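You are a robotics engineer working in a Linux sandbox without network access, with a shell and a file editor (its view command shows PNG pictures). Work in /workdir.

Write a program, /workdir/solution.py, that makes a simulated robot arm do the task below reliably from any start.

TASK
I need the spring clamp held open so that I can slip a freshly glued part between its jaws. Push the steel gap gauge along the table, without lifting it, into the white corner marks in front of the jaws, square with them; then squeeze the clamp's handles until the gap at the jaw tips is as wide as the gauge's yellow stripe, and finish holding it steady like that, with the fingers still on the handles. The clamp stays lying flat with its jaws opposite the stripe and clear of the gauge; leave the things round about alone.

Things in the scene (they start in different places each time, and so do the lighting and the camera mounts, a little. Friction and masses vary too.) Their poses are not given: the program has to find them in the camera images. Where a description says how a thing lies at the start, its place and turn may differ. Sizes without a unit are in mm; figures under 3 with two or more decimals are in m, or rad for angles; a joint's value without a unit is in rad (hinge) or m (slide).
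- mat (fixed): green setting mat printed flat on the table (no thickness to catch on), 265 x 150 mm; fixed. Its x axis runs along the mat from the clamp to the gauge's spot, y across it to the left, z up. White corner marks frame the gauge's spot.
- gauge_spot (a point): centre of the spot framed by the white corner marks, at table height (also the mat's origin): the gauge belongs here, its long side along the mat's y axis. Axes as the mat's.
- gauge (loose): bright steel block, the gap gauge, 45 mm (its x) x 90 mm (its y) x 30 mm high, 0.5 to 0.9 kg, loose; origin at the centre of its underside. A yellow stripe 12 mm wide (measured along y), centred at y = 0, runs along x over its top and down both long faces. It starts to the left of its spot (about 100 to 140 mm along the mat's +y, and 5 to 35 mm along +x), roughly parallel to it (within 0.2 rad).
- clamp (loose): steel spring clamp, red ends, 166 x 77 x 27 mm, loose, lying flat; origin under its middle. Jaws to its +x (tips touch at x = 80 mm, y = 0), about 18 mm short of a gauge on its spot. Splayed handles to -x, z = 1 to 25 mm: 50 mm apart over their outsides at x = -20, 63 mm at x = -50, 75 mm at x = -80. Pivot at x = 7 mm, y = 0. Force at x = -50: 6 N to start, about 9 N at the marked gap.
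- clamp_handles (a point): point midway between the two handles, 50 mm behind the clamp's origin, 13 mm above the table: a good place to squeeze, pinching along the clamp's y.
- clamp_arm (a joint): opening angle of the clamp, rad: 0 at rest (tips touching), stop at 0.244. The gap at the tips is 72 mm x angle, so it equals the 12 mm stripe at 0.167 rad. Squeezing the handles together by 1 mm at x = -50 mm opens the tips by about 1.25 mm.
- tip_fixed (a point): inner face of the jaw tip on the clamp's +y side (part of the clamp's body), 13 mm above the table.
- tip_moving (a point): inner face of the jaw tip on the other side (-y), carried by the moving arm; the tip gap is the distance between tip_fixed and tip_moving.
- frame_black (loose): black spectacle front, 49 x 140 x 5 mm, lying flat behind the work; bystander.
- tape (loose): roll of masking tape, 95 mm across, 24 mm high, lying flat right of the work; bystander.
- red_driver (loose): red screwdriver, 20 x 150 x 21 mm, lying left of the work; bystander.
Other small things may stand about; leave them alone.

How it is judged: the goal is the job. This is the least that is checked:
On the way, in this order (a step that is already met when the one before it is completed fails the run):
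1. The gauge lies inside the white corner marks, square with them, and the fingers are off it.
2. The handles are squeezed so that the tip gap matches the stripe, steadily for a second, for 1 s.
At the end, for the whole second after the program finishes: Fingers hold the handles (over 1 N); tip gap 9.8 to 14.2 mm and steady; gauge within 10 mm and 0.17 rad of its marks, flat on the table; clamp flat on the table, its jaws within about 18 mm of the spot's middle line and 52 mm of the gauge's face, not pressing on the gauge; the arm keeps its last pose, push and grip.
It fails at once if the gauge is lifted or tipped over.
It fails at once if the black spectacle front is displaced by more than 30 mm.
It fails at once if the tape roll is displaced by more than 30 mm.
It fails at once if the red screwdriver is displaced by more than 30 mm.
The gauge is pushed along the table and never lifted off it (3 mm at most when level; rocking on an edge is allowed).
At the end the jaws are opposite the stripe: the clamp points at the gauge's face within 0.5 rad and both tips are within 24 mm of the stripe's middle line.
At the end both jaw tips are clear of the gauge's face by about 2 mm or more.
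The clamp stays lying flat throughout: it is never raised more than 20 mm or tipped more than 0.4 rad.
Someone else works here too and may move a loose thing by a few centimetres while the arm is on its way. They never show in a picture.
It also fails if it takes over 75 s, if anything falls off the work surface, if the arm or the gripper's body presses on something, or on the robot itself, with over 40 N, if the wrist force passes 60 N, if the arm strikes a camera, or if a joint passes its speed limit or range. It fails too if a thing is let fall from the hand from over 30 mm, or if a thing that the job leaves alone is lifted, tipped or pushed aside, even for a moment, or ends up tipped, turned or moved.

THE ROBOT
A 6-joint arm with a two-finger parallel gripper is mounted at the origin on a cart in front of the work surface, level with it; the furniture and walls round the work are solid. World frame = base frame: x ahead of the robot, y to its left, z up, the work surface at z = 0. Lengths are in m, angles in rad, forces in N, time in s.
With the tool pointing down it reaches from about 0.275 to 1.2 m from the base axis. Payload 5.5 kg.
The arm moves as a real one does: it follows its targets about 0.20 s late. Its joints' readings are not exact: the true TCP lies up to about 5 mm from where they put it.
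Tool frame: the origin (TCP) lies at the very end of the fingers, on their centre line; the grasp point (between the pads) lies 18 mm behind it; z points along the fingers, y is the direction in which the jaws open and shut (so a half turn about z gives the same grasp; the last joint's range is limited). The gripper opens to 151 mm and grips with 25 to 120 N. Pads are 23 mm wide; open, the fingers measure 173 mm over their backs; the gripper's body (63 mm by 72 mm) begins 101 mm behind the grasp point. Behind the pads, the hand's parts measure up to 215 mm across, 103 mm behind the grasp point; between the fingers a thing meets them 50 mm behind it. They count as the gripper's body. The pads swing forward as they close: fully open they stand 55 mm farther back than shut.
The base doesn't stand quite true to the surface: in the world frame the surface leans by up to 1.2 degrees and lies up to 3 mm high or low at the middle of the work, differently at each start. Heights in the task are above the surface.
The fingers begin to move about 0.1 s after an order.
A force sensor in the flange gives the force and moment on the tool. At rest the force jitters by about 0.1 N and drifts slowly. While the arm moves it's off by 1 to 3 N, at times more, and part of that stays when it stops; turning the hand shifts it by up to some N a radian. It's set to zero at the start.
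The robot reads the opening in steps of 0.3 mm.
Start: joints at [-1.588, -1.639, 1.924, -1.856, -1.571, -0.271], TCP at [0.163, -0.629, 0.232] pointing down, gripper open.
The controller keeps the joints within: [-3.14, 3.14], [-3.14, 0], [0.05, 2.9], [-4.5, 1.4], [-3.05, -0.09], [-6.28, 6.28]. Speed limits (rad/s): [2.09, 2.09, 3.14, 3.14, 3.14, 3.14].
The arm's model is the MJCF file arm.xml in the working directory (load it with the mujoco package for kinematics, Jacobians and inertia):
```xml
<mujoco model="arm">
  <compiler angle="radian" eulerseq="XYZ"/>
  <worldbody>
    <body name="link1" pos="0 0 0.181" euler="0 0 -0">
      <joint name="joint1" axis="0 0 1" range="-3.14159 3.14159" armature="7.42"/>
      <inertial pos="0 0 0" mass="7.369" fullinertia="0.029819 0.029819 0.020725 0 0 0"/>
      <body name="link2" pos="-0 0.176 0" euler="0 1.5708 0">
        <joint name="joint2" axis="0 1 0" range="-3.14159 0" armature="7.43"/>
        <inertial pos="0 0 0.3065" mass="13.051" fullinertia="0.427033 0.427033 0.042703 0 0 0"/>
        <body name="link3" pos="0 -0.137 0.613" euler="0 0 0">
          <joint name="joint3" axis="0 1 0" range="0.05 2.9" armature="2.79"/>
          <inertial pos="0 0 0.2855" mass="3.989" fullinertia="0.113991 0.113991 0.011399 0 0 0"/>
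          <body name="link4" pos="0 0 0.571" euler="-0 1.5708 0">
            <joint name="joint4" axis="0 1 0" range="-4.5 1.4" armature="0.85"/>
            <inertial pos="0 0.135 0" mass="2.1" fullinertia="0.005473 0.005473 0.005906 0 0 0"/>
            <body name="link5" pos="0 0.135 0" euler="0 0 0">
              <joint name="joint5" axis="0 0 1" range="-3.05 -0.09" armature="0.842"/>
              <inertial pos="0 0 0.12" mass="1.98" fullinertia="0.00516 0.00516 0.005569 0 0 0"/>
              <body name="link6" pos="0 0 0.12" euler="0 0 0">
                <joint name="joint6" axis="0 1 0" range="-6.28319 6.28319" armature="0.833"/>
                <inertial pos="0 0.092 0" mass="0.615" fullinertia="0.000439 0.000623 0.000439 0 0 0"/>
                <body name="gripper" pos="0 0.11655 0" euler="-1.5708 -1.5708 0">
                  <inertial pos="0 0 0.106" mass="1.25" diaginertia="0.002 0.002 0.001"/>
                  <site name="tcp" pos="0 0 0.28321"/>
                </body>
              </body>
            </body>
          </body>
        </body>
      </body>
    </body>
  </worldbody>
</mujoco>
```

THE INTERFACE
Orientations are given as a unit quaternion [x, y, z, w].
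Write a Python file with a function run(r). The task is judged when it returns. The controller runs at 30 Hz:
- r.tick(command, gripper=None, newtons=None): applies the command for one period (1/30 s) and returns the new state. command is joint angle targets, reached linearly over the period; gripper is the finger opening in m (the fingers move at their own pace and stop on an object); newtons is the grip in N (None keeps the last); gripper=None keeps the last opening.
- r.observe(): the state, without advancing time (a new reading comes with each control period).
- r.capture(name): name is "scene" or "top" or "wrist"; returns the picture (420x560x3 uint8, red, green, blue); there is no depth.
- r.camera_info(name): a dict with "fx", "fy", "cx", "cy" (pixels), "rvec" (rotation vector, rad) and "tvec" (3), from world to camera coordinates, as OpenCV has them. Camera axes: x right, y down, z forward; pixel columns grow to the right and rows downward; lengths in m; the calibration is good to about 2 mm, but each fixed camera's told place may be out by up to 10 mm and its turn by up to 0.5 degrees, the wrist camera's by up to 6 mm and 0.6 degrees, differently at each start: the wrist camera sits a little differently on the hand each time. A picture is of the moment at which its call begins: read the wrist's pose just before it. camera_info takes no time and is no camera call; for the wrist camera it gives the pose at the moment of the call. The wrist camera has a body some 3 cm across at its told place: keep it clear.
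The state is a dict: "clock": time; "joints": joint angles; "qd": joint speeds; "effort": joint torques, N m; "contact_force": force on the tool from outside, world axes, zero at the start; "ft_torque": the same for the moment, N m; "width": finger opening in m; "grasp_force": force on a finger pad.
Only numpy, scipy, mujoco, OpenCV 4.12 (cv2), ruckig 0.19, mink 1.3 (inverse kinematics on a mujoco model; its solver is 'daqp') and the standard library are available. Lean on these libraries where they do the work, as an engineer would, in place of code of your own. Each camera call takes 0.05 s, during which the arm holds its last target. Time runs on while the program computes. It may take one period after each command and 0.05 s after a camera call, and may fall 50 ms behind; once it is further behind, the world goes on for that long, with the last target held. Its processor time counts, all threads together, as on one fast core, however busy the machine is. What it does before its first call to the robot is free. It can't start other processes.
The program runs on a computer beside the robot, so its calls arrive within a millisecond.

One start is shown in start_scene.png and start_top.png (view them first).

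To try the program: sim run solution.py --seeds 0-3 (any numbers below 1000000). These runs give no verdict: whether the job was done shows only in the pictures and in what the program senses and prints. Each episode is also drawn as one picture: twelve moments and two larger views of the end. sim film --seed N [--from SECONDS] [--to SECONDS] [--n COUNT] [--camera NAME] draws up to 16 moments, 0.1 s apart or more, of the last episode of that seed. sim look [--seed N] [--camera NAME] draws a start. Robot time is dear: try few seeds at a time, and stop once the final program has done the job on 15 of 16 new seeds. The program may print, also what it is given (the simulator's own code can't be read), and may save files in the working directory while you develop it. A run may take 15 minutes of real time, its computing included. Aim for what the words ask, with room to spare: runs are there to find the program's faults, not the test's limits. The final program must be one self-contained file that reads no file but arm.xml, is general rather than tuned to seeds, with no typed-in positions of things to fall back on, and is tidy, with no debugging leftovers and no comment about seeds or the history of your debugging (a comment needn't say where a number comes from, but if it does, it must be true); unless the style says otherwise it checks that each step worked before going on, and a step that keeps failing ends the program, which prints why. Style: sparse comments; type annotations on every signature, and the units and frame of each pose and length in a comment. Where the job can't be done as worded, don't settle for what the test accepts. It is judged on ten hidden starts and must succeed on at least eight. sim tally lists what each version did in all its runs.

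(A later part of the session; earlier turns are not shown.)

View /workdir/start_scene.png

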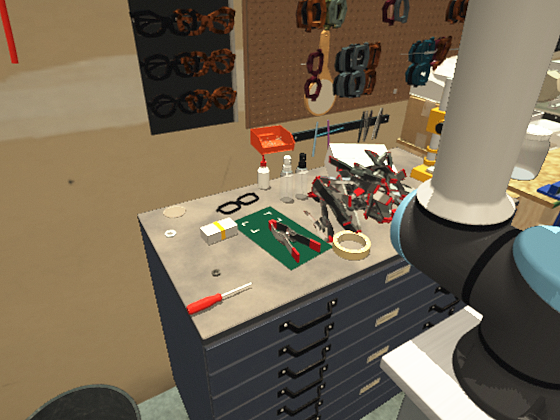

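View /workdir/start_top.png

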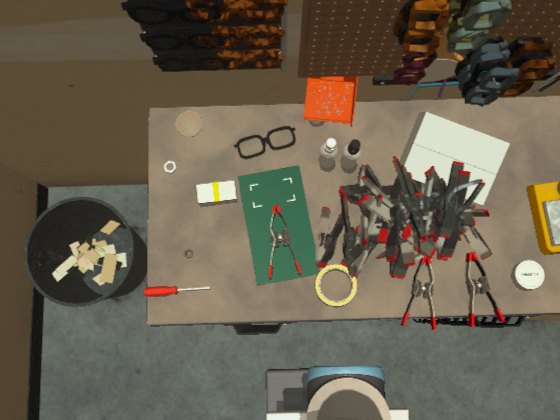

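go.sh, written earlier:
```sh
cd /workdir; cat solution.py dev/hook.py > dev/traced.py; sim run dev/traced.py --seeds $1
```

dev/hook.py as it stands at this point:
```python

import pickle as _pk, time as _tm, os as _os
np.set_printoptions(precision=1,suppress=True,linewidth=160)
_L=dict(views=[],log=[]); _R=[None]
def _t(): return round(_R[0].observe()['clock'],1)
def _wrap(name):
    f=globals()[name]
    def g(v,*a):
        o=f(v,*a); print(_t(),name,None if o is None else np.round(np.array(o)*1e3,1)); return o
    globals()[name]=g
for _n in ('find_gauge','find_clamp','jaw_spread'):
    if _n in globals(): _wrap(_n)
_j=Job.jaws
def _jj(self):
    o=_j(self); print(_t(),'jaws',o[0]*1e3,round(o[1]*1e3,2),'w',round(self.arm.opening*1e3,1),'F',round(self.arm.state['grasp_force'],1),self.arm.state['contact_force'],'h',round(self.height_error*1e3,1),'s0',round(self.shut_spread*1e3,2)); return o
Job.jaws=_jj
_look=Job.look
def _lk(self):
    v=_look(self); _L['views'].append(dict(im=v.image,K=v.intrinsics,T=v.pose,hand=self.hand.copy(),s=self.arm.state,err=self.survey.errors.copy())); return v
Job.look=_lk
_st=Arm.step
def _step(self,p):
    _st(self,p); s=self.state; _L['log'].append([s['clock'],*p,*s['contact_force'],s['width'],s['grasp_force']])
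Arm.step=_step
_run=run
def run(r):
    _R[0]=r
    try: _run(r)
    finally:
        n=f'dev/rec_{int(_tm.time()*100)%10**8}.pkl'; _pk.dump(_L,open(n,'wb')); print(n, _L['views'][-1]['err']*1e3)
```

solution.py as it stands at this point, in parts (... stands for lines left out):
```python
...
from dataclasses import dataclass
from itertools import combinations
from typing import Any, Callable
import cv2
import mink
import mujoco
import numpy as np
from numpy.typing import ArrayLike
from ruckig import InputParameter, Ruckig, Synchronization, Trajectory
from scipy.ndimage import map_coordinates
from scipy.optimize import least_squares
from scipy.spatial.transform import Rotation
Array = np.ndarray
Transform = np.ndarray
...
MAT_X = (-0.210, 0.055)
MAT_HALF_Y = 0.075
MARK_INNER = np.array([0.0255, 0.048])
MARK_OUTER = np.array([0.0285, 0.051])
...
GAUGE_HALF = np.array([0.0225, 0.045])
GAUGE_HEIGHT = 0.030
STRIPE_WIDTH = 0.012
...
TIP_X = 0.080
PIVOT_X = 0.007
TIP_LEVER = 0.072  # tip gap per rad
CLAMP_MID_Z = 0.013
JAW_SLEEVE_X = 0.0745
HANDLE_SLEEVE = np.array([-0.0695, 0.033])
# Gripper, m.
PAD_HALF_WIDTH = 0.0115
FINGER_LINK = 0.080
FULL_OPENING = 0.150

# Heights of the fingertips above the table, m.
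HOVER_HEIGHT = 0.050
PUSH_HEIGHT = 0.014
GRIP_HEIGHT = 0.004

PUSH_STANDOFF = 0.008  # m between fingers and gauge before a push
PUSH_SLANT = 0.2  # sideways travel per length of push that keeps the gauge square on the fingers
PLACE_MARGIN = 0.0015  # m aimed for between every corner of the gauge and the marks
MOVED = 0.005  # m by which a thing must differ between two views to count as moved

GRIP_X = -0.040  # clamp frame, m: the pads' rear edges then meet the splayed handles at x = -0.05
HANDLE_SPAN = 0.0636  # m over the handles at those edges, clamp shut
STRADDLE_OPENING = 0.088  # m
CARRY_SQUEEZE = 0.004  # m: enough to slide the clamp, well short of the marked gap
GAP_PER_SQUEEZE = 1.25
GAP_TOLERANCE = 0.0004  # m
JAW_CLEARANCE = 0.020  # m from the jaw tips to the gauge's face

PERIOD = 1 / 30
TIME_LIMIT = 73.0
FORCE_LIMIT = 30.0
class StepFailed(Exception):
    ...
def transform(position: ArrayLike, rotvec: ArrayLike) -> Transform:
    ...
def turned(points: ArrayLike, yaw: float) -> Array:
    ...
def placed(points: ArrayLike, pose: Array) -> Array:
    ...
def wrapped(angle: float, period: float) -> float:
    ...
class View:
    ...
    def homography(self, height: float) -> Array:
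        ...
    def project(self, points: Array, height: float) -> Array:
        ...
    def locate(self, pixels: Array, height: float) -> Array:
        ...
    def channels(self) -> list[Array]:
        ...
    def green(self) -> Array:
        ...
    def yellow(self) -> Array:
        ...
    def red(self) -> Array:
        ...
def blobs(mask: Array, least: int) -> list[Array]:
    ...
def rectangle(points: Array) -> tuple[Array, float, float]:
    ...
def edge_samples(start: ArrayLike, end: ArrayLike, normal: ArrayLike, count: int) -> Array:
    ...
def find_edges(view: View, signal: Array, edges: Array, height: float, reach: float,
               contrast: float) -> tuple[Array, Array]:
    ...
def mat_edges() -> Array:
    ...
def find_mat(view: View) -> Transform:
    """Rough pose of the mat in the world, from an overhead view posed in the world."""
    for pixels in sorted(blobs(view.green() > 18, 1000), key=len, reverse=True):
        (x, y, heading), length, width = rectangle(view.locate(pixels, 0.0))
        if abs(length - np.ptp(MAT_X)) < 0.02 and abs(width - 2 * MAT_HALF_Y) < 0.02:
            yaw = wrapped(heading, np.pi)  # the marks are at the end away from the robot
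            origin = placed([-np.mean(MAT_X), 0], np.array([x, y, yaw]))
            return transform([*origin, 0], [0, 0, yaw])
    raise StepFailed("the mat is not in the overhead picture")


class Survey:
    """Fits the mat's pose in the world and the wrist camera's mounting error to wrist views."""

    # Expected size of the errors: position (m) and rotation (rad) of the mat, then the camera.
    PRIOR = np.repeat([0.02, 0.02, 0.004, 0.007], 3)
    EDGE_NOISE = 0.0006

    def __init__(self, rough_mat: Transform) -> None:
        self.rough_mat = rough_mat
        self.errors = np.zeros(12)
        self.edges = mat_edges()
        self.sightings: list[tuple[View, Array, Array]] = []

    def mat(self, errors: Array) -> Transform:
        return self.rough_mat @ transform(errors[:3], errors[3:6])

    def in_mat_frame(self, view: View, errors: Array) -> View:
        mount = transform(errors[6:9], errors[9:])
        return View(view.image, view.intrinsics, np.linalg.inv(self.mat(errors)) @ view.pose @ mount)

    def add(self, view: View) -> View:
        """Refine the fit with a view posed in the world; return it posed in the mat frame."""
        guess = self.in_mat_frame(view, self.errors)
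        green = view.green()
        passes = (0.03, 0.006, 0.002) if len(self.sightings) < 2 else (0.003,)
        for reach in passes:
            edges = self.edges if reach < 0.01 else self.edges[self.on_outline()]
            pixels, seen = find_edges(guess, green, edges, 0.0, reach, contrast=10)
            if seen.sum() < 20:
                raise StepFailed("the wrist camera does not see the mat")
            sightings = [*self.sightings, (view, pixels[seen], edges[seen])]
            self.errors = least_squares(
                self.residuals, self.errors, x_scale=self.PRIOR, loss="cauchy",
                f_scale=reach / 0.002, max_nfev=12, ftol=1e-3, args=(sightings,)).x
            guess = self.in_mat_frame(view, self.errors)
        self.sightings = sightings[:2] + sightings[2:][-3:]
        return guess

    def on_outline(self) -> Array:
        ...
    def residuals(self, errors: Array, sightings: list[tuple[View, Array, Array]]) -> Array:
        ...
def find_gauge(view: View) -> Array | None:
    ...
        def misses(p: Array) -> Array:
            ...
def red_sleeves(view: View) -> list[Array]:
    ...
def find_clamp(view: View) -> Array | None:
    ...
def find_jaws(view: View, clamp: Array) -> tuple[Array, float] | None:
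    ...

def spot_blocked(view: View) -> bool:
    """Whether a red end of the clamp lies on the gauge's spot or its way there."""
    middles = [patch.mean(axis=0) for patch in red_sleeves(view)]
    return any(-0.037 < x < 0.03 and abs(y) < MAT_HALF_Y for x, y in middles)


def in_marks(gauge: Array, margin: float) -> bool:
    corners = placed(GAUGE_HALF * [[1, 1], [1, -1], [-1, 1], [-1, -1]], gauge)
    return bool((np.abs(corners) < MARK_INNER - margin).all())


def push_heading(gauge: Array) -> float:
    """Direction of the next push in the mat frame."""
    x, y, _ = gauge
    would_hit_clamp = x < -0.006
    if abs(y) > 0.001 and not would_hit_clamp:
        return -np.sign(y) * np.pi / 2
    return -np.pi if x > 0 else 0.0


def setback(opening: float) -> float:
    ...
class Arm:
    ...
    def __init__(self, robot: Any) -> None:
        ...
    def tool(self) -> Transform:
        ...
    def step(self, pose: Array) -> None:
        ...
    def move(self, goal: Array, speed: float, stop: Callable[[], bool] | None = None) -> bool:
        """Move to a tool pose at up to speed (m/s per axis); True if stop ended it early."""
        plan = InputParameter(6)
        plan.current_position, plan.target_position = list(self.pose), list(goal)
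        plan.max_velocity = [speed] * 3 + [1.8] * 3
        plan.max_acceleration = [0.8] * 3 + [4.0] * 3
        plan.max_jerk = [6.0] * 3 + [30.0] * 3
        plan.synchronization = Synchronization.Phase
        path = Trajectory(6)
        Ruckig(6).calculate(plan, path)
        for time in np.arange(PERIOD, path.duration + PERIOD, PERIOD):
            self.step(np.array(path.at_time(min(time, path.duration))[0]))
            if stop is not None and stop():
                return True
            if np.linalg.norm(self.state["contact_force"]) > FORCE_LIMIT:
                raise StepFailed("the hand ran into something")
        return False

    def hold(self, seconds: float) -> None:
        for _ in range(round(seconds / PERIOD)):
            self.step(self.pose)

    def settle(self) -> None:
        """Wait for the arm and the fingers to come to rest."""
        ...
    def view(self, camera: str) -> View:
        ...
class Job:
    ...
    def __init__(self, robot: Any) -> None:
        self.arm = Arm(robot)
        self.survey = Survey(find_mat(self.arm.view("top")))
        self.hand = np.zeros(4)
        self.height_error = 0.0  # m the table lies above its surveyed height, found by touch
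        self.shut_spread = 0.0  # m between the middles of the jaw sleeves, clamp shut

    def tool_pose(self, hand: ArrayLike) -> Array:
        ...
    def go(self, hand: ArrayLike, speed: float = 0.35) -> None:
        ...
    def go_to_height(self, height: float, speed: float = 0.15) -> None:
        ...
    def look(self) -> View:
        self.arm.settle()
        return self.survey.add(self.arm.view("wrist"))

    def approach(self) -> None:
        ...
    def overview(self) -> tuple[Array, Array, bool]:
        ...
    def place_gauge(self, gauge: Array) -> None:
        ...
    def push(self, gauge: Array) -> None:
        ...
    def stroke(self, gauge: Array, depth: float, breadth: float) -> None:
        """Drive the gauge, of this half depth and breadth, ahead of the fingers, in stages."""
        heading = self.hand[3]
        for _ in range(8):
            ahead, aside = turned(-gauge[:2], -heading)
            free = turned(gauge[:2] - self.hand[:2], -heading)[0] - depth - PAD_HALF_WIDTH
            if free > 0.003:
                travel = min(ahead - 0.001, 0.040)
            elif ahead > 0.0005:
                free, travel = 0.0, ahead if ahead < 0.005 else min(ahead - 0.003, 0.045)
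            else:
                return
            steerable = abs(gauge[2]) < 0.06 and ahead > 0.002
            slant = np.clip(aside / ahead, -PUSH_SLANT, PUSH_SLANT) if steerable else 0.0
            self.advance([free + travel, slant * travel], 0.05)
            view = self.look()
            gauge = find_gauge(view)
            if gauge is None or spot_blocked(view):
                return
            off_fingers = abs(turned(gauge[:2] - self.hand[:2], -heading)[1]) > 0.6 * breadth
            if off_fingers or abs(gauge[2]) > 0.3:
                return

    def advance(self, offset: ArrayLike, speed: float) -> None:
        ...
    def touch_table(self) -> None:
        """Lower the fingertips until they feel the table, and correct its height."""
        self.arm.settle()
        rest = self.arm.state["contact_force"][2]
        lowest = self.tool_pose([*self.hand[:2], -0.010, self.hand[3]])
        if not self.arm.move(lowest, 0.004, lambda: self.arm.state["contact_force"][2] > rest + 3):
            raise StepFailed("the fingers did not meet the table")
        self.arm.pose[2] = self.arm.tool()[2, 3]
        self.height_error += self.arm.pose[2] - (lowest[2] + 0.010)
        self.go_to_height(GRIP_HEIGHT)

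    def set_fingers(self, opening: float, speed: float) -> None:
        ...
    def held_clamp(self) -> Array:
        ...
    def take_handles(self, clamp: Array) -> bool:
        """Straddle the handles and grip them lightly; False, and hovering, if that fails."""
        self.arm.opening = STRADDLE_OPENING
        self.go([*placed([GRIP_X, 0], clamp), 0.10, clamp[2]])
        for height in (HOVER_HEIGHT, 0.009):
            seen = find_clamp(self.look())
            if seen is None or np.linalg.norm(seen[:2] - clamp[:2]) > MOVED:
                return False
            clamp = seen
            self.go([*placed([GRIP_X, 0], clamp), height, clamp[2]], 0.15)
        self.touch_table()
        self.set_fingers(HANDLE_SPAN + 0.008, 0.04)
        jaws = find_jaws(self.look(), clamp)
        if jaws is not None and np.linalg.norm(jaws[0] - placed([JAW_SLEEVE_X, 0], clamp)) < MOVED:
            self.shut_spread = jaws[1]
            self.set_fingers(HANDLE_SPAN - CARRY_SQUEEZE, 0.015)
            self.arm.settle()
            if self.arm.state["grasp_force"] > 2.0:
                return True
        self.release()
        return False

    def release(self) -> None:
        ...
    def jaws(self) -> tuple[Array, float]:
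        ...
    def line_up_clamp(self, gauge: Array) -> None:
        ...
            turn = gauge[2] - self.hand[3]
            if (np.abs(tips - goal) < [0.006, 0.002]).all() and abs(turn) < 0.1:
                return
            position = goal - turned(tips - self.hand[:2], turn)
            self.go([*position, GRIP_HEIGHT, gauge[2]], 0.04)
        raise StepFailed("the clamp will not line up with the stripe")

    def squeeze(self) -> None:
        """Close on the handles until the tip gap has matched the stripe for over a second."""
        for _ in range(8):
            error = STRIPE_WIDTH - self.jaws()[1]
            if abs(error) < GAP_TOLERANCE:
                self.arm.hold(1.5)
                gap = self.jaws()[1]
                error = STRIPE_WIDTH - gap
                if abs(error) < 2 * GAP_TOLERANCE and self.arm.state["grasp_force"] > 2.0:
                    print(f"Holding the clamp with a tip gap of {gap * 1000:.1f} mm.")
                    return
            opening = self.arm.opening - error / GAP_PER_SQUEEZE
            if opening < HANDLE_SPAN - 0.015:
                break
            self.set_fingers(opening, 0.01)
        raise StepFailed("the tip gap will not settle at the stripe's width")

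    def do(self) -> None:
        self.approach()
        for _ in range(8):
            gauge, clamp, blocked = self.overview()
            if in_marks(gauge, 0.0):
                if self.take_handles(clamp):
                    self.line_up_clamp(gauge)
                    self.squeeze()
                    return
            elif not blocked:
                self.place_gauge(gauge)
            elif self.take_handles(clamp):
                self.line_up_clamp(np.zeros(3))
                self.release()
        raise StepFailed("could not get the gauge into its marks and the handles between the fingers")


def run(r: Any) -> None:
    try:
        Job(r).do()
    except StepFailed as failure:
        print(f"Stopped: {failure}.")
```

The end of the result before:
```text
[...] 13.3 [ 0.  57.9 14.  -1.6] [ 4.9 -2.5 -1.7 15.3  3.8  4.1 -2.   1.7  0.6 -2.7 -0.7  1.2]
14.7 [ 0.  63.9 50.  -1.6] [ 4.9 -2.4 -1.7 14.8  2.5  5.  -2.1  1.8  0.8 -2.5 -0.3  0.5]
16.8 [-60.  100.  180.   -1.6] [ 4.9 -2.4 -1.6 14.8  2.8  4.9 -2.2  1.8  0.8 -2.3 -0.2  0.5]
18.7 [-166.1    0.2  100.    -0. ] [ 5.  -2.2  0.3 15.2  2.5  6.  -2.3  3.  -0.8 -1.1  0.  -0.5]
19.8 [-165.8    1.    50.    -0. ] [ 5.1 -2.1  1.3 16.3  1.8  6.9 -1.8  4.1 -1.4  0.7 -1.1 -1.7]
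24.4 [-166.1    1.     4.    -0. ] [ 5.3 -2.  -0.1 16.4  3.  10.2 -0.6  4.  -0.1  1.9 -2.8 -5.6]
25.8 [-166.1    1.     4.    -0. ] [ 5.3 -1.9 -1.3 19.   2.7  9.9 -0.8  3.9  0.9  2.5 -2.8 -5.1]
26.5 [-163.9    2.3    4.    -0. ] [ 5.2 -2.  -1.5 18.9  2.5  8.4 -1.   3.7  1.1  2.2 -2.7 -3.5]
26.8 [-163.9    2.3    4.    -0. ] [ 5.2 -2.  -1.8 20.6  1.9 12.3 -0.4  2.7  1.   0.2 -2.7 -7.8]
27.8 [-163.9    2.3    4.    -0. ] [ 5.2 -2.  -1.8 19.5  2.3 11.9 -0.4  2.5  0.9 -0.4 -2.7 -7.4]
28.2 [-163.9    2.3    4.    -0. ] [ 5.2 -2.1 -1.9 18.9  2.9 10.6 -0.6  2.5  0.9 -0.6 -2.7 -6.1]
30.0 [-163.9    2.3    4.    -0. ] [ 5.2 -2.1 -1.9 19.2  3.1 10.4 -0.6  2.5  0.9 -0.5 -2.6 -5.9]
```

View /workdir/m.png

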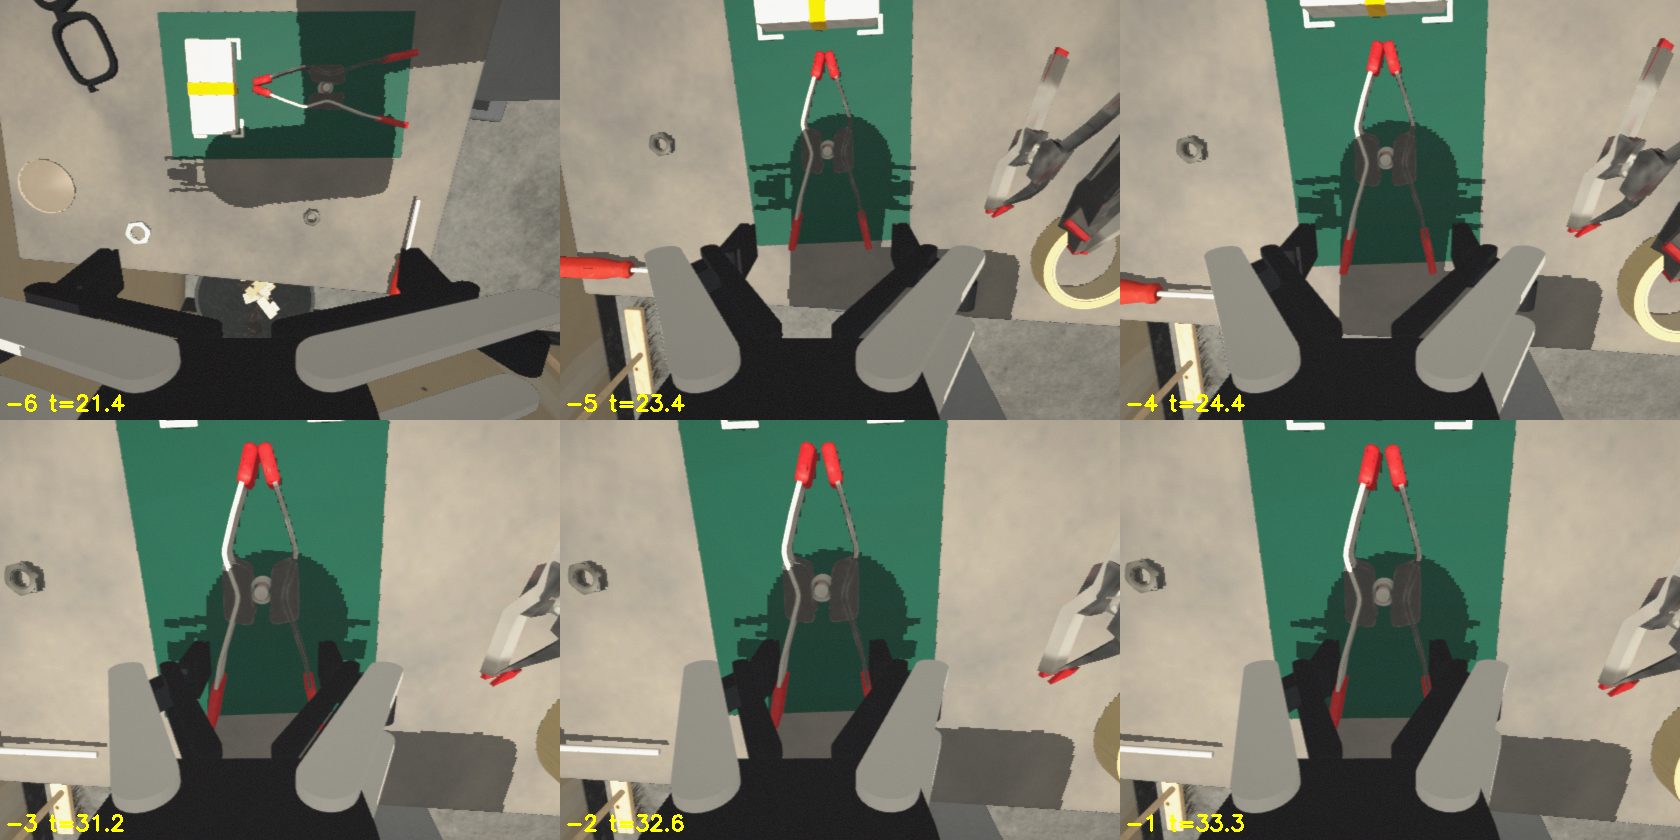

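```bash
cd /workdir; python - <<'E'
import pickle,cv2,numpy as np
s,l=pickle.load(open('dev/p1.pkl','rb'))
def crop(im,u,v): return cv2.resize(im[v-30:v+30,u-30:u+30,::-1],None,fx=8,fy=8,interpolation=cv2.INTER_CUBIC)
V=pickle.load(open('dev/rec_21578735.pkl','rb'))['views']
cv2.imwrite('m.png',np.hstack([crop(s[9]['im'],62,362),crop(V[5]['im'],452,336),crop(V[4]['im'],80,335)]))
import sys; sys.path.insert(0,'.')
from solution import *
v=View(V[5]['im'],V[5]['K'],V[5]['T']); print(v.pose[:3,3], v.locate(np.array([[452,336]]),0))
print(s[9]['c'],s[9]['T'])
E
```

View /workdir/m.png

```text
[-0.00223595  0.00338896  0.23630653] [[-0.14030643  0.18621904]]
{'fx': 340.4997469686331, 'fy': 340.4997469686331, 'cx': 283.7560388267963, 'cy': 216.48964439599206, 'rvec': array([-0.48881561,  3.01254221,  0.48713415]), 'tvec': array([0.61886392, 0.00286517, 0.25838164])} [[ 3.16439098e-01 -9.48612825e-01  7.45136072e-05  6.00048487e-01]
 [-9.48612827e-01 -3.16439093e-01  7.12693499e-05  1.99999226e-01]
 [-4.40280010e-05 -9.32369724e-05 -9.99999995e-01  2.06333630e-02]
 [ 0.00000000e+00  0.00000000e+00  0.00000000e+00  1.00000000e+00]]
```

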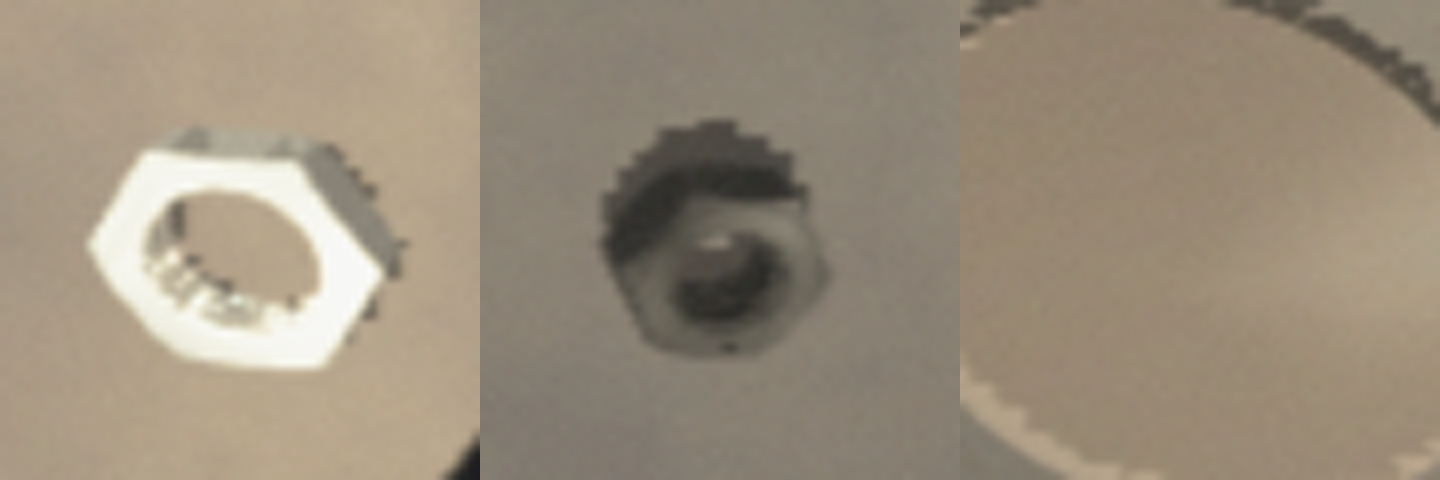

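```bash
cd /workdir; python - <<'E'
s=open('solution.py').read()
def rep(a,b):
    global s
    assert s.count(a)==1,a
    s=s.replace(a,b)
rep('''wrist camera's mounting error to wrist views."""

    # Expected size of the errors: position (m) and rotation (rad) of the mat, then the camera.
    PRIOR = np.repeat([0.02, 0.02, 0.004, 0.007], 3)
    EDGE_NOISE = 0.0006

    def __init__(self, rough_mat: Transform) -> None:
        self.rough_mat = rough_mat
        self.errors = np.zeros(12)
''','''wrist camera's mounting error to wrist views.

    The camera's shift along the tool axis looks the same as a higher or lower table, so it is
    left out; touching the table settles it.
    """

    # Expected errors: the mat's position (m) and rotation (rad), then the camera's.
    PRIOR = np.repeat([0.02, 0.02, 0.004, 0.005], [3, 3, 2, 3])
    EDGE_NOISE = 0.0006  # m

    def __init__(self, rough_mat: Transform, tool_in_camera: Transform) -> None:
        self.rough_mat = rough_mat
        self.across_tool = tool_in_camera[:3, :2]
        self.errors = np.zeros(len(self.PRIOR))
''')
rep("transform(errors[6:9], errors[9:])","transform(self.across_tool @ errors[6:8], errors[8:])")
rep('''        self.survey = Survey(find_mat(self.arm.view("top")))
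''','''        tool_in_camera = np.linalg.inv(self.arm.view("wrist").pose) @ self.arm.tool()
        self.survey = Survey(find_mat(self.arm.view("top")), tool_in_camera)
''')
rep('''        self.arm.settle()
        return self.survey.add(self.arm.view("wrist"))
''','''        """A wrist view in the mat frame. Close to the table the survey is left as it is."""
        self.arm.settle()
        view = self.arm.view("wrist")
        if self.hand[2] < PUSH_HEIGHT:
            return self.survey.in_mat_frame(view, self.survey.errors)
        return self.survey.add(view)
''')
rep("PUSH_HEIGHT = 0.014\n","PUSH_HEIGHT = 0.016\nTOUCH_RANGE = 0.011  # either side of the surveyed table\n")
rep("(HOVER_HEIGHT, 0.009)","(HOVER_HEIGHT, TOUCH_RANGE)")
rep("[*self.hand[:2], -0.010, self.hand[3]]","[*self.hand[:2], -TOUCH_RANGE, self.hand[3]]")
rep("(lowest[2] + 0.010)","(lowest[2] + TOUCH_RANGE)")
open('solution.py','w').write(s)
h=open('dev/hook.py').read()
h=h.replace("    try: _run(r)\n","""    _L['top0']=r.capture('top')
    try:
        _run(r); _L['top1']=r.capture('top'); _L['scene1']=r.capture('scene'); _L['tc']=r.camera_info('top')
""")
open('dev/hook.py','w').write(h)
E
bash dev/go.sh 3,7,8 | grep -v find_gauge
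```

View /workdir/pics/film_7_6.png

```text
seed 3: ran (37.65 s)
  peaks (forces smoothed over 0.04 s; joint_speed as a share of its limit): {'wrist_N': 18.68, 'joint_speed': 0.65}
  printed:
    5.8 find_clamp [-125.4   -1.1  -39.7]
    21.6 find_clamp [-125.2   -1.1  -37.6]
    23.6 find_clamp [-125.    -0.3  -32. ]
    24.7 find_clamp [-125.3   -0.3  -32.1]
    32.0 jaws [-44.4  -3.2] 3.4 w 59.6 F 6.6 [-1.3  0.1 -1.2] h -3.5 s0 10.81
    32.7 jaws [-42.6  -0.1] 3.42 w 59.6 F 6.6 [-2.1 -0.3 -1.4] h -3.5 s0 10.81
    33.0 jaws [-42.6  -0.1] 3.43 w 59.6 F 6.6 [-2.2 -0.1 -1.5] h -3.5 s0 10.81
    34.0 jaws [-41.4  -0.1] 11.39 w 52.7 F 8.7 [-2.  -0.1 -1.4] h -3.5 s0 10.81
    34.4 jaws [-41.4  -0.1] 11.97 w 52.3 F 8.9 [-2.2  0.1 -1.6] h -3.5 s0 10.81
    36.2 jaws [-41.4  -0.1] 11.96 w 52.3 F 8.8 [-1.8  0.4 -1.7] h -3.5 s0 10.81
    Holding the clamp with a tip gap of 12.0 mm.
    dev/rec_21627379.pkl [  3.8   4.7   4.1   0.7 -19.8  -2.1  -0.6  -0.8   4.5   2.6   4.5]
seed 7: ran (37.78 s)
  peaks (forces smoothed over 0.04 s; joint_speed as a share of its limit): {'wrist_N': 16.6, 'joint_speed': 0.66}
  printed:
    5.7 find_clamp [-124.     4.1   30.1]
    22.1 find_clamp [-124.1    4.1   30.4]
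    24.1 find_clamp [-123.9    5.1   35.2]
    25.2 find_clamp [-124.3    5.1   36. ]
    32.1 jaws [-42.9   7.6] 3.66 w 59.6 F 6.6 [-2.8  1.5 -1.4] h -1.9 s0 10.7
    32.9 jaws [-42.7  -0.1] 3.66 w 59.6 F 6.6 [-2.5  1.3 -0.9] h -1.9 s0 10.7
    33.2 jaws [-42.7  -0.2] 3.66 w 59.6 F 6.6 [-2.8  1.5 -1.1] h -1.9 s0 10.7
    34.2 jaws [-41.6  -0.3] 11.42 w 52.9 F 8.6 [-3.   1.4 -0.8] h -1.9 s0 10.7
    34.6 jaws [-41.5  -0.3] 11.94 w 52.5 F 8.8 [-2.7  1.1 -1. ] h -1.9 s0 10.7
    36.4 jaws [-41.5  -0.3] 11.93 w 52.5 F 8.8 [-2.6  1.3 -1.1] h -1.9 s0 10.7
    Holding the clamp with a tip gap of 11.9 mm.
    dev/rec_21628547.pkl [ 0.4 -3.3  4.8 15.8 -7.1 -6.1 -0.4  2.5  8.  -5.6  8.5]
seed 8: ran (30.85 s)
  peaks (forces smoothed over 0.04 s; joint_speed as a share of its limit): {'wrist_N': 15.78, 'joint_speed': 0.66}
  printed:
    5.7 find_clamp [-120.    -1.8  -16.8]
    16.0 find_clamp [-120.    -1.7  -16.6]
    18.0 find_clamp [-119.8   -0.7  -10.6]
    19.1 find_clamp [-120.1   -0.7  -10. ]
    25.9 jaws [-38.6  -2. ] 3.58 w 59.6 F 6.6 [ 7.8  1.5 -1.2] h -1.8 s0 10.79
    26.2 jaws [-38.6  -2. ] 3.59 w 59.6 F 6.6 [ 7.7  1.3 -1.3] h -1.8 s0 10.79
    27.2 jaws [-37.5  -2.1] 11.41 w 52.9 F 8.6 [ 7.5  1.6 -1.1] h -1.8 s0 10.79
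    27.6 jaws [-37.5  -2.1] 12.04 w 52.4 F 8.8 [ 7.8  1.5 -1.2] h -1.8 s0 10.79
    29.4 jaws [-37.5  -2.1] 12.01 w 52.4 F 8.8 [ 7.7  1.3 -1.2] h -1.8 s0 10.79
    Holding the clamp with a tip gap of 12.0 mm.
    dev/rec_21626595.pkl [ 3.9  1.8  3.1 -4.   7.8  4.   2.   2.5  2.5 -5.3 -4.5]
seed 3 drawn, picture: /workdir/pics/film_10_3.png
seed 7 drawn, picture: /workdir/pics/film_10_7.png
seed 8 drawn, picture: /workdir/pics/film_10_8.png
3 run
```

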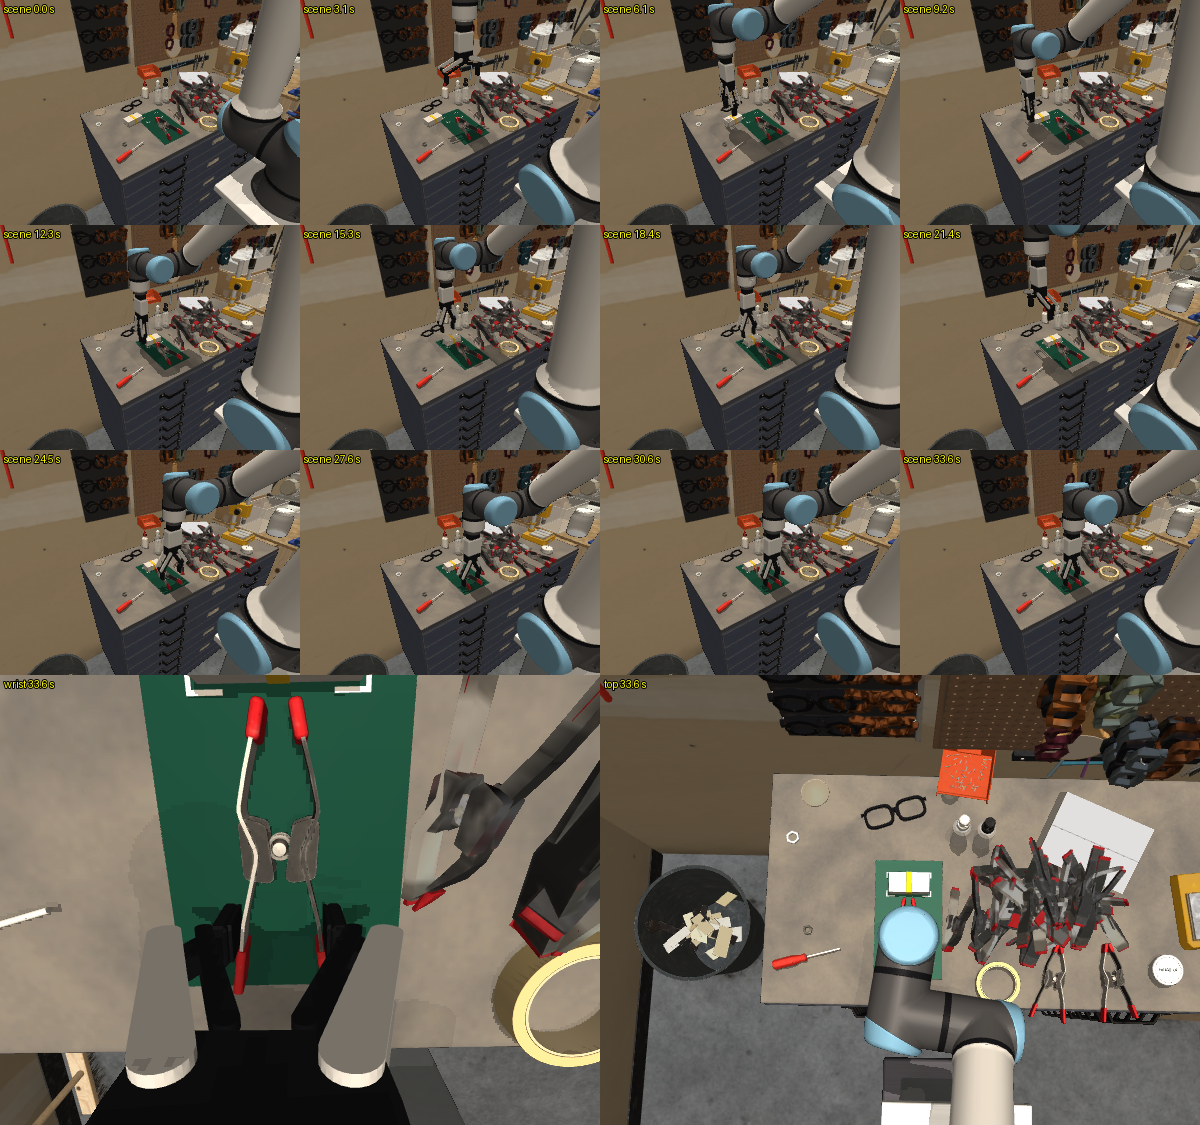

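```bash
cd /workdir; python - <<'E'
s=open('solution.py').read()
def rep(a,b):
    global s
    assert s.count(a)==1,a
    s=s.replace(a,b)
rep('''        passes = (0.03, 0.006, 0.002) if len(self.sightings) < 2 else (0.003,)
        for reach in passes:
''','''        rough = len(self.sightings) < 2
        for reach in (0.03, 0.006, 0.002) if rough else (0.003,):
''')
rep('''            if seen.sum() < 20:
                raise StepFailed("the wrist camera does not see the mat")
''','''            if seen.sum() < 25:
                if rough:
                    raise StepFailed("the wrist camera does not see the mat")
                return guess
''')
rep("abs(y) < MAT_HALF_Y for","abs(y) < 0.06 for")
rep('''    x, y, _ = gauge
    would_hit_clamp = x < -0.006
    if abs(y) > 0.001 and not would_hit_clamp:
''','''    x, y, yaw = gauge
    # A gauge that would hit the clamp or slew off the fingers is first pushed on its long face.
    long_face_first = abs(y) > 0.07 and (x < -0.006 or abs(yaw) > 0.27)
    if abs(y) > 0.001 and not long_face_first:
''')
rep("off_fingers or abs(gauge[2]) > 0.3","off_fingers or abs(gauge[2]) > 0.5")
rep('''def in_marks(''','''def stripe_strayed(view: View) -> bool:
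    """Whether an overhead view shows the stripe away from its spot.

    Goes by the stripe's far end, as the arm may hide the near one.
    """
    for pixels in blobs(view.yellow() > 0.42, 25):
        points = view.locate(pixels, GAUGE_HEIGHT)
        miss = np.hypot(points[:, 0].max() - GAUGE_HALF[0], points[:, 1].mean())
        if miss < 0.07:
            return bool(miss > 0.008)
    return False


def in_marks(''')
rep('''            if stop is not None and stop():
                return True
            if np.linalg.norm(self.state["contact_force"]) > FORCE_LIMIT:
                raise StepFailed("the hand ran into something")
        return False
''','''            if stop is not None and stop():
                self.halt()
                return True
            if np.linalg.norm(self.state["contact_force"]) > FORCE_LIMIT:
                self.halt()
                raise StepFailed("the hand ran into something")
        return False

    def halt(self) -> None:
        """Take the target back to where the lagging arm is now."""
        self.step(np.array([*self.tool()[:3, 3], *self.pose[3:]]))
''')
rep("        self.arm.pose[2] = self.arm.tool()[2, 3]\n","")
rep("rest + 3)","rest + 4)")
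rep('''        self.arm.opening = STRADDLE_OPENING
        self.go([*placed([GRIP_X, 0], clamp), 0.10, clamp[2]])
        for height in (HOVER_HEIGHT, TOUCH_RANGE):
''','''        self.arm.opening = VIEW_OPENING
        self.go([*placed([GRIP_X, 0], clamp), 0.10, clamp[2]])
        for height, opening in ((HOVER_HEIGHT, VIEW_OPENING), (TOUCH_RANGE, STRADDLE_OPENING)):
''')
rep('''            clamp = seen
''','''            clamp, self.arm.opening = seen, opening
''')
rep("STRADDLE_OPENING = 0.088  # m\n","VIEW_OPENING = 0.090  # m: the camera sees the handles between the fingers\nSTRADDLE_OPENING = 0.080  # m\n")
rep('''                    print(f"Holding the clamp with a tip gap of {gap * 1000:.1f} mm.")
                    return
''','''                    return gap
''')
rep('''    def squeeze(self) -> None:
        """Close on the handles until the tip gap has matched the stripe for over a second."""''','''    def squeeze(self) -> float:
        """Close on the handles until the tip gap has matched the stripe for 1.5 s; the gap (m)."""''')
rep('''    def do(self) -> None:
        self.approach()
''','''    def gauge_strayed(self) -> bool:
        view = self.arm.view("top")
        view.pose = np.linalg.inv(self.survey.rough_mat) @ view.pose
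        return stripe_strayed(view)

    def do(self) -> float:
        """Do the job, going on from what each overview shows; returns the held tip gap (m)."""
        self.approach()
''')
rep('''                    self.squeeze()
                    return
''','''                    gap = self.squeeze()
                    if not self.gauge_strayed():
                        return gap
                    self.release()
''')
rep('''        Job(r).do()
''','''        gap = Job(r).do()
        print(f"Gauge in its marks; holding the clamp with a tip gap of {gap * 1000:.1f} mm.")
''')
open('solution.py','w').write(s)
E
cat > dev/a5.py <<'E'
import sys,pickle,glob; sys.path.insert(0,'.')
from solution import *
np.set_printoptions(precision=2,suppress=True,linewidth=160)
def V(im,c):
    K=np.array([[c['fx'],0,c['cx']],[0,c['fy'],c['cy']],[0,0,1]]);return View(im,K,np.linalg.inv(transform(c['tvec'],c['rvec'])))
for f in sorted(glob.glob('dev/rec_*'),key=lambda f:__import__('os').path.getmtime(f))[-int(sys.argv[1]):]:
    L=pickle.load(open(f,'rb')); ys=[]
    for d in L['views']:
        v=View(d['im'],d['K'],d['T']); g=find_gauge(v)
        if g is not None:
            px=v.project(placed(np.c_[np.linspace(-.018,.018,9),np.zeros(9)],g),.03).round().astype(int); ys.append(v.yellow()[px[:,1],px[:,0]].min())
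    out=[f,'min yellow %.2f'%min(ys)]
    if 'tc' in L:
        M=find_mat(V(L['top0'],L['tc']))
        for k in ('top0','top1'):
            v=V(L[k],L['tc']); v.pose=np.linalg.inv(M)@v.pose
            P=[v.locate(p,.03) for p in blobs(v.yellow()>.42,25)]
            out+=[k,[np.array([p[:,0].max()-.0225,p[:,1].mean()])*1e3 for p in P if np.linalg.norm(p.mean(0))<.17]]
        out+=['first wrist',find_gauge(View(*[L['views'][1][k] for k in ('im','K','T')]))*1e3]
    print(*out)
E
python dev/a5.py 8
cat > dev/tA.py <<'E'

_ap=Job.approach
def _approach(self):
    _ap(self); g,c,_=self.overview(); assert self.take_handles(c)
    self.line_up_clamp(np.array([.028,.012,.2])); self.release(); print('--- clamp displaced')
Job.approach=_approach
E
cat > dev/tB.py <<'E'

_ap=Job.approach
def _approach(self):
    global find_gauge
    _ap(self); g,c,_=self.overview(); real=find_gauge
    off=np.array([-.022,g[1],0]); find_gauge=lambda v: real(v)-off
    self.push(np.array([g[0]+.022,0,g[2]])) if False else None
    find_gauge=real
    self.arm.opening=0.0
    self.go([g[0]+.055,g[1]+.012,.05,-np.pi]); self.go_to_height(.016); self.advance([g[0]+.045,0],.05); self.go_to_height(.05)
    print('--- gauge displaced')
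Job.approach=_approach
E
cat solution.py dev/hook.py dev/tA.py > dev/traced.py; sim run dev/traced.py --seeds 9;  cat solution.py dev/hook.py dev/tB.py > dev/traced.py; sim run dev/traced.py --seeds 10
```

```text
dev/rec_21578735.pkl min yellow 0.52
dev/rec_21601978.pkl min yellow 0.63
dev/rec_21602410.pkl min yellow 0.51
dev/rec_21603344.pkl min yellow 0.63
dev/rec_21603714.pkl min yellow 0.48
dev/rec_21626595.pkl min yellow 0.65 top0 [array([  9.88, 119.74])] top1 [array([ 1.5 , -0.17])] first wrist [  8.95 119.91 -94.72]
dev/rec_21627379.pkl min yellow 0.50 top0 [array([ 26.21, 104.77])] top1 [array([-0.17, -0.07])] first wrist [ 27.3  105.14  13.14]
dev/rec_21628547.pkl min yellow 0.54 top0 [array([ 30.36, 118.71])] top1 [array([ 0.57, -0.67])] first wrist [ 29.06 119.42 -82.94]
seed 9: ran (60.03 s)
  peaks (forces smoothed over 0.04 s; joint_speed as a share of its limit): {'wrist_N': 20.3, 'joint_speed': 0.66}
  printed:
    5.8 find_gauge [   6.3  118.2 -170.1]
    5.8 find_clamp [-121.9    5.1   40.1]
    7.9 find_clamp [-121.5    5.4   44. ]
    9.0 find_clamp [-121.9    5.4   43.9]
    15.8 jaws [-40.2   8.4] 4.03 w 59.6 F 6.6 [-2.2  3.3 -1.3] h -2.7 s0 10.74
    17.3 jaws [-13.6   3.6] 4.0 w 59.6 F 6.6 [-3.1  3.6 -1.2] h -2.7 s0 10.74
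    --- clamp displaced
    21.1 find_gauge [   6.3  118.1 -169.5]
    21.1 find_clamp [-93.  -13.1 196.4]
    23.1 find_clamp [-93.6 -12.5 203.9]
    24.2 find_clamp [-93.8 -12.5 204.8]
    30.4 jaws [-13.5   3.7] 4.07 w 59.6 F 6.6 [-2.6  3.5 -1.3] h -2.9 s0 10.74
    31.9 jaws [-42.3   0. ] 4.06 w 59.6 F 6.6 [-1.7  3.3 -1.5] h -2.9 s0 10.74
    35.5 find_gauge [   6.4  118.1 -172.1]
    35.5 find_clamp [-124.4   -0.5   -3.6]
    36.9 find_gauge [   5.4  118.2 -171.7]
    37.8 find_gauge [   5.4  118.3 -172.2]
    39.3 find_gauge [13.4 77.6  2.4]
    40.8 find_gauge [ 6.1 32.1 -1.2]
    41.9 find_gauge [ 0.9  2.8 -0.3]
    42.5 find_gauge [ 0.3 -0.3 -3.6]
    43.8 find_gauge [ 0.3 -0.3 -4.8]
    45.9 find_gauge [ 2.4 -0.4 -4.2]
    45.9 find_clamp [-124.3   -0.6   -3.1]
    47.9 find_clamp [-123.4    0.3    1.6]
    49.0 find_clamp [-123.7    0.4    2.4]
    55.1 jaws [-41.8   0.2] 3.81 w 59.6 F 6.6 [-2.2  3.3 -1.4] h -2.7 s0 10.7
    55.4 jaws [-41.8   0.2] 3.8 w 59.6 F 6.6 [-2.3  3.2 -1.7] h -2.7 s0 10.7
    56.4 jaws [-40.8   0.2] 11.42 w 53.0 F 8.6 [-1.9  3.5 -1.6] h -2.7 s0 10.7
    56.8 jaws [-40.7   0.2] 11.89 w 52.6 F 8.7 [-2.3  2.9 -1.5] h -2.7 s0 10.7
    58.6 jaws [-40.7   0.2] 11.89 w 52.6 F 8.7 [-2.3  3.3 -1.5] h -2.7 s0 10.7
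    Gauge in its marks; holding the clamp with a tip gap of 11.9 mm.
    dev/rec_21660215.pkl [-8.4 -4.1  2.9 -4.3 12.6  3.   1.7 -2.  -6.  -3.8  2.7]
seed 9 drawn, picture: /workdir/pics/film_11_9.png
1 run
seed 10: ran (42.95 s)
  peaks (forces smoothed over 0.04 s; joint_speed as a share of its limit): {'wrist_N': 23.7, 'joint_speed': 0.63}
  printed:
    5.6 find_gauge [ 18.3 139.  -64.4]
    5.6 find_clamp [-122.4   -4.9   29.2]
    --- gauge displaced
    12.4 find_gauge [-24.  132.8 201.1]
    12.4 find_clamp [-122.6   -4.8   30.6]
    14.4 find_gauge [-24.1 132.9 200.7]
    15.4 find_gauge [-24.  132.8 201.9]
    16.7 find_gauge [  0.  127.5 -10.2]
    18.1 find_gauge [  0.2 127.4 -10. ]
    20.1 find_gauge [ -0.1 127.7  -9.5]
    21.0 find_gauge [ -0.1 127.6 -11.2]
    22.5 find_gauge [ 0.6 86.8 -1.7]
    23.9 find_gauge [ 0.6 41.7 -1.8]
    25.2 find_gauge [-0.1  2.8 -4. ]
    25.8 find_gauge [-0.1 -0.1 -3.8]
    27.1 find_gauge [-0.2 -0.2 -6.6]
    29.2 find_gauge [ 0.2 -0.4 -5.1]
    29.2 find_clamp [-122.4   -4.8   31.1]
    31.2 find_clamp [-122.5   -3.7   36.8]
    32.3 find_clamp [-122.9   -3.7   37.3]
    38.0 jaws [-41.4  -1.1] 3.69 w 59.6 F 6.6 [ 0.7 -2.2 -0.8] h 1.9 s0 10.76
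    38.3 jaws [-41.4  -1.1] 3.67 w 59.6 F 6.6 [ 0.8 -2.3 -1.1] h 1.9 s0 10.76
    39.3 jaws [-40.3  -1.2] 11.44 w 52.9 F 8.6 [ 0.5 -2.5 -1.3] h 1.9 s0 10.76
    39.7 jaws [-40.3  -1.2] 11.94 w 52.5 F 8.7 [ 0.2 -2.5 -1. ] h 1.9 s0 10.76
    41.5 jaws [-40.3  -1.2] 11.92 w 52.5 F 8.7 [ 0.6 -2.5 -1.4] h 1.9 s0 10.76
    Gauge in its marks; holding the clamp with a tip gap of 11.9 mm.
    dev/rec_21674061.pkl [ 4.6 -6.3  0.5  3.4 13.7  2.1  4.3  3.3  0.8  2.3  6. ]
seed 10 drawn, picture: /workdir/pics/film_12_10.png
1 run
```

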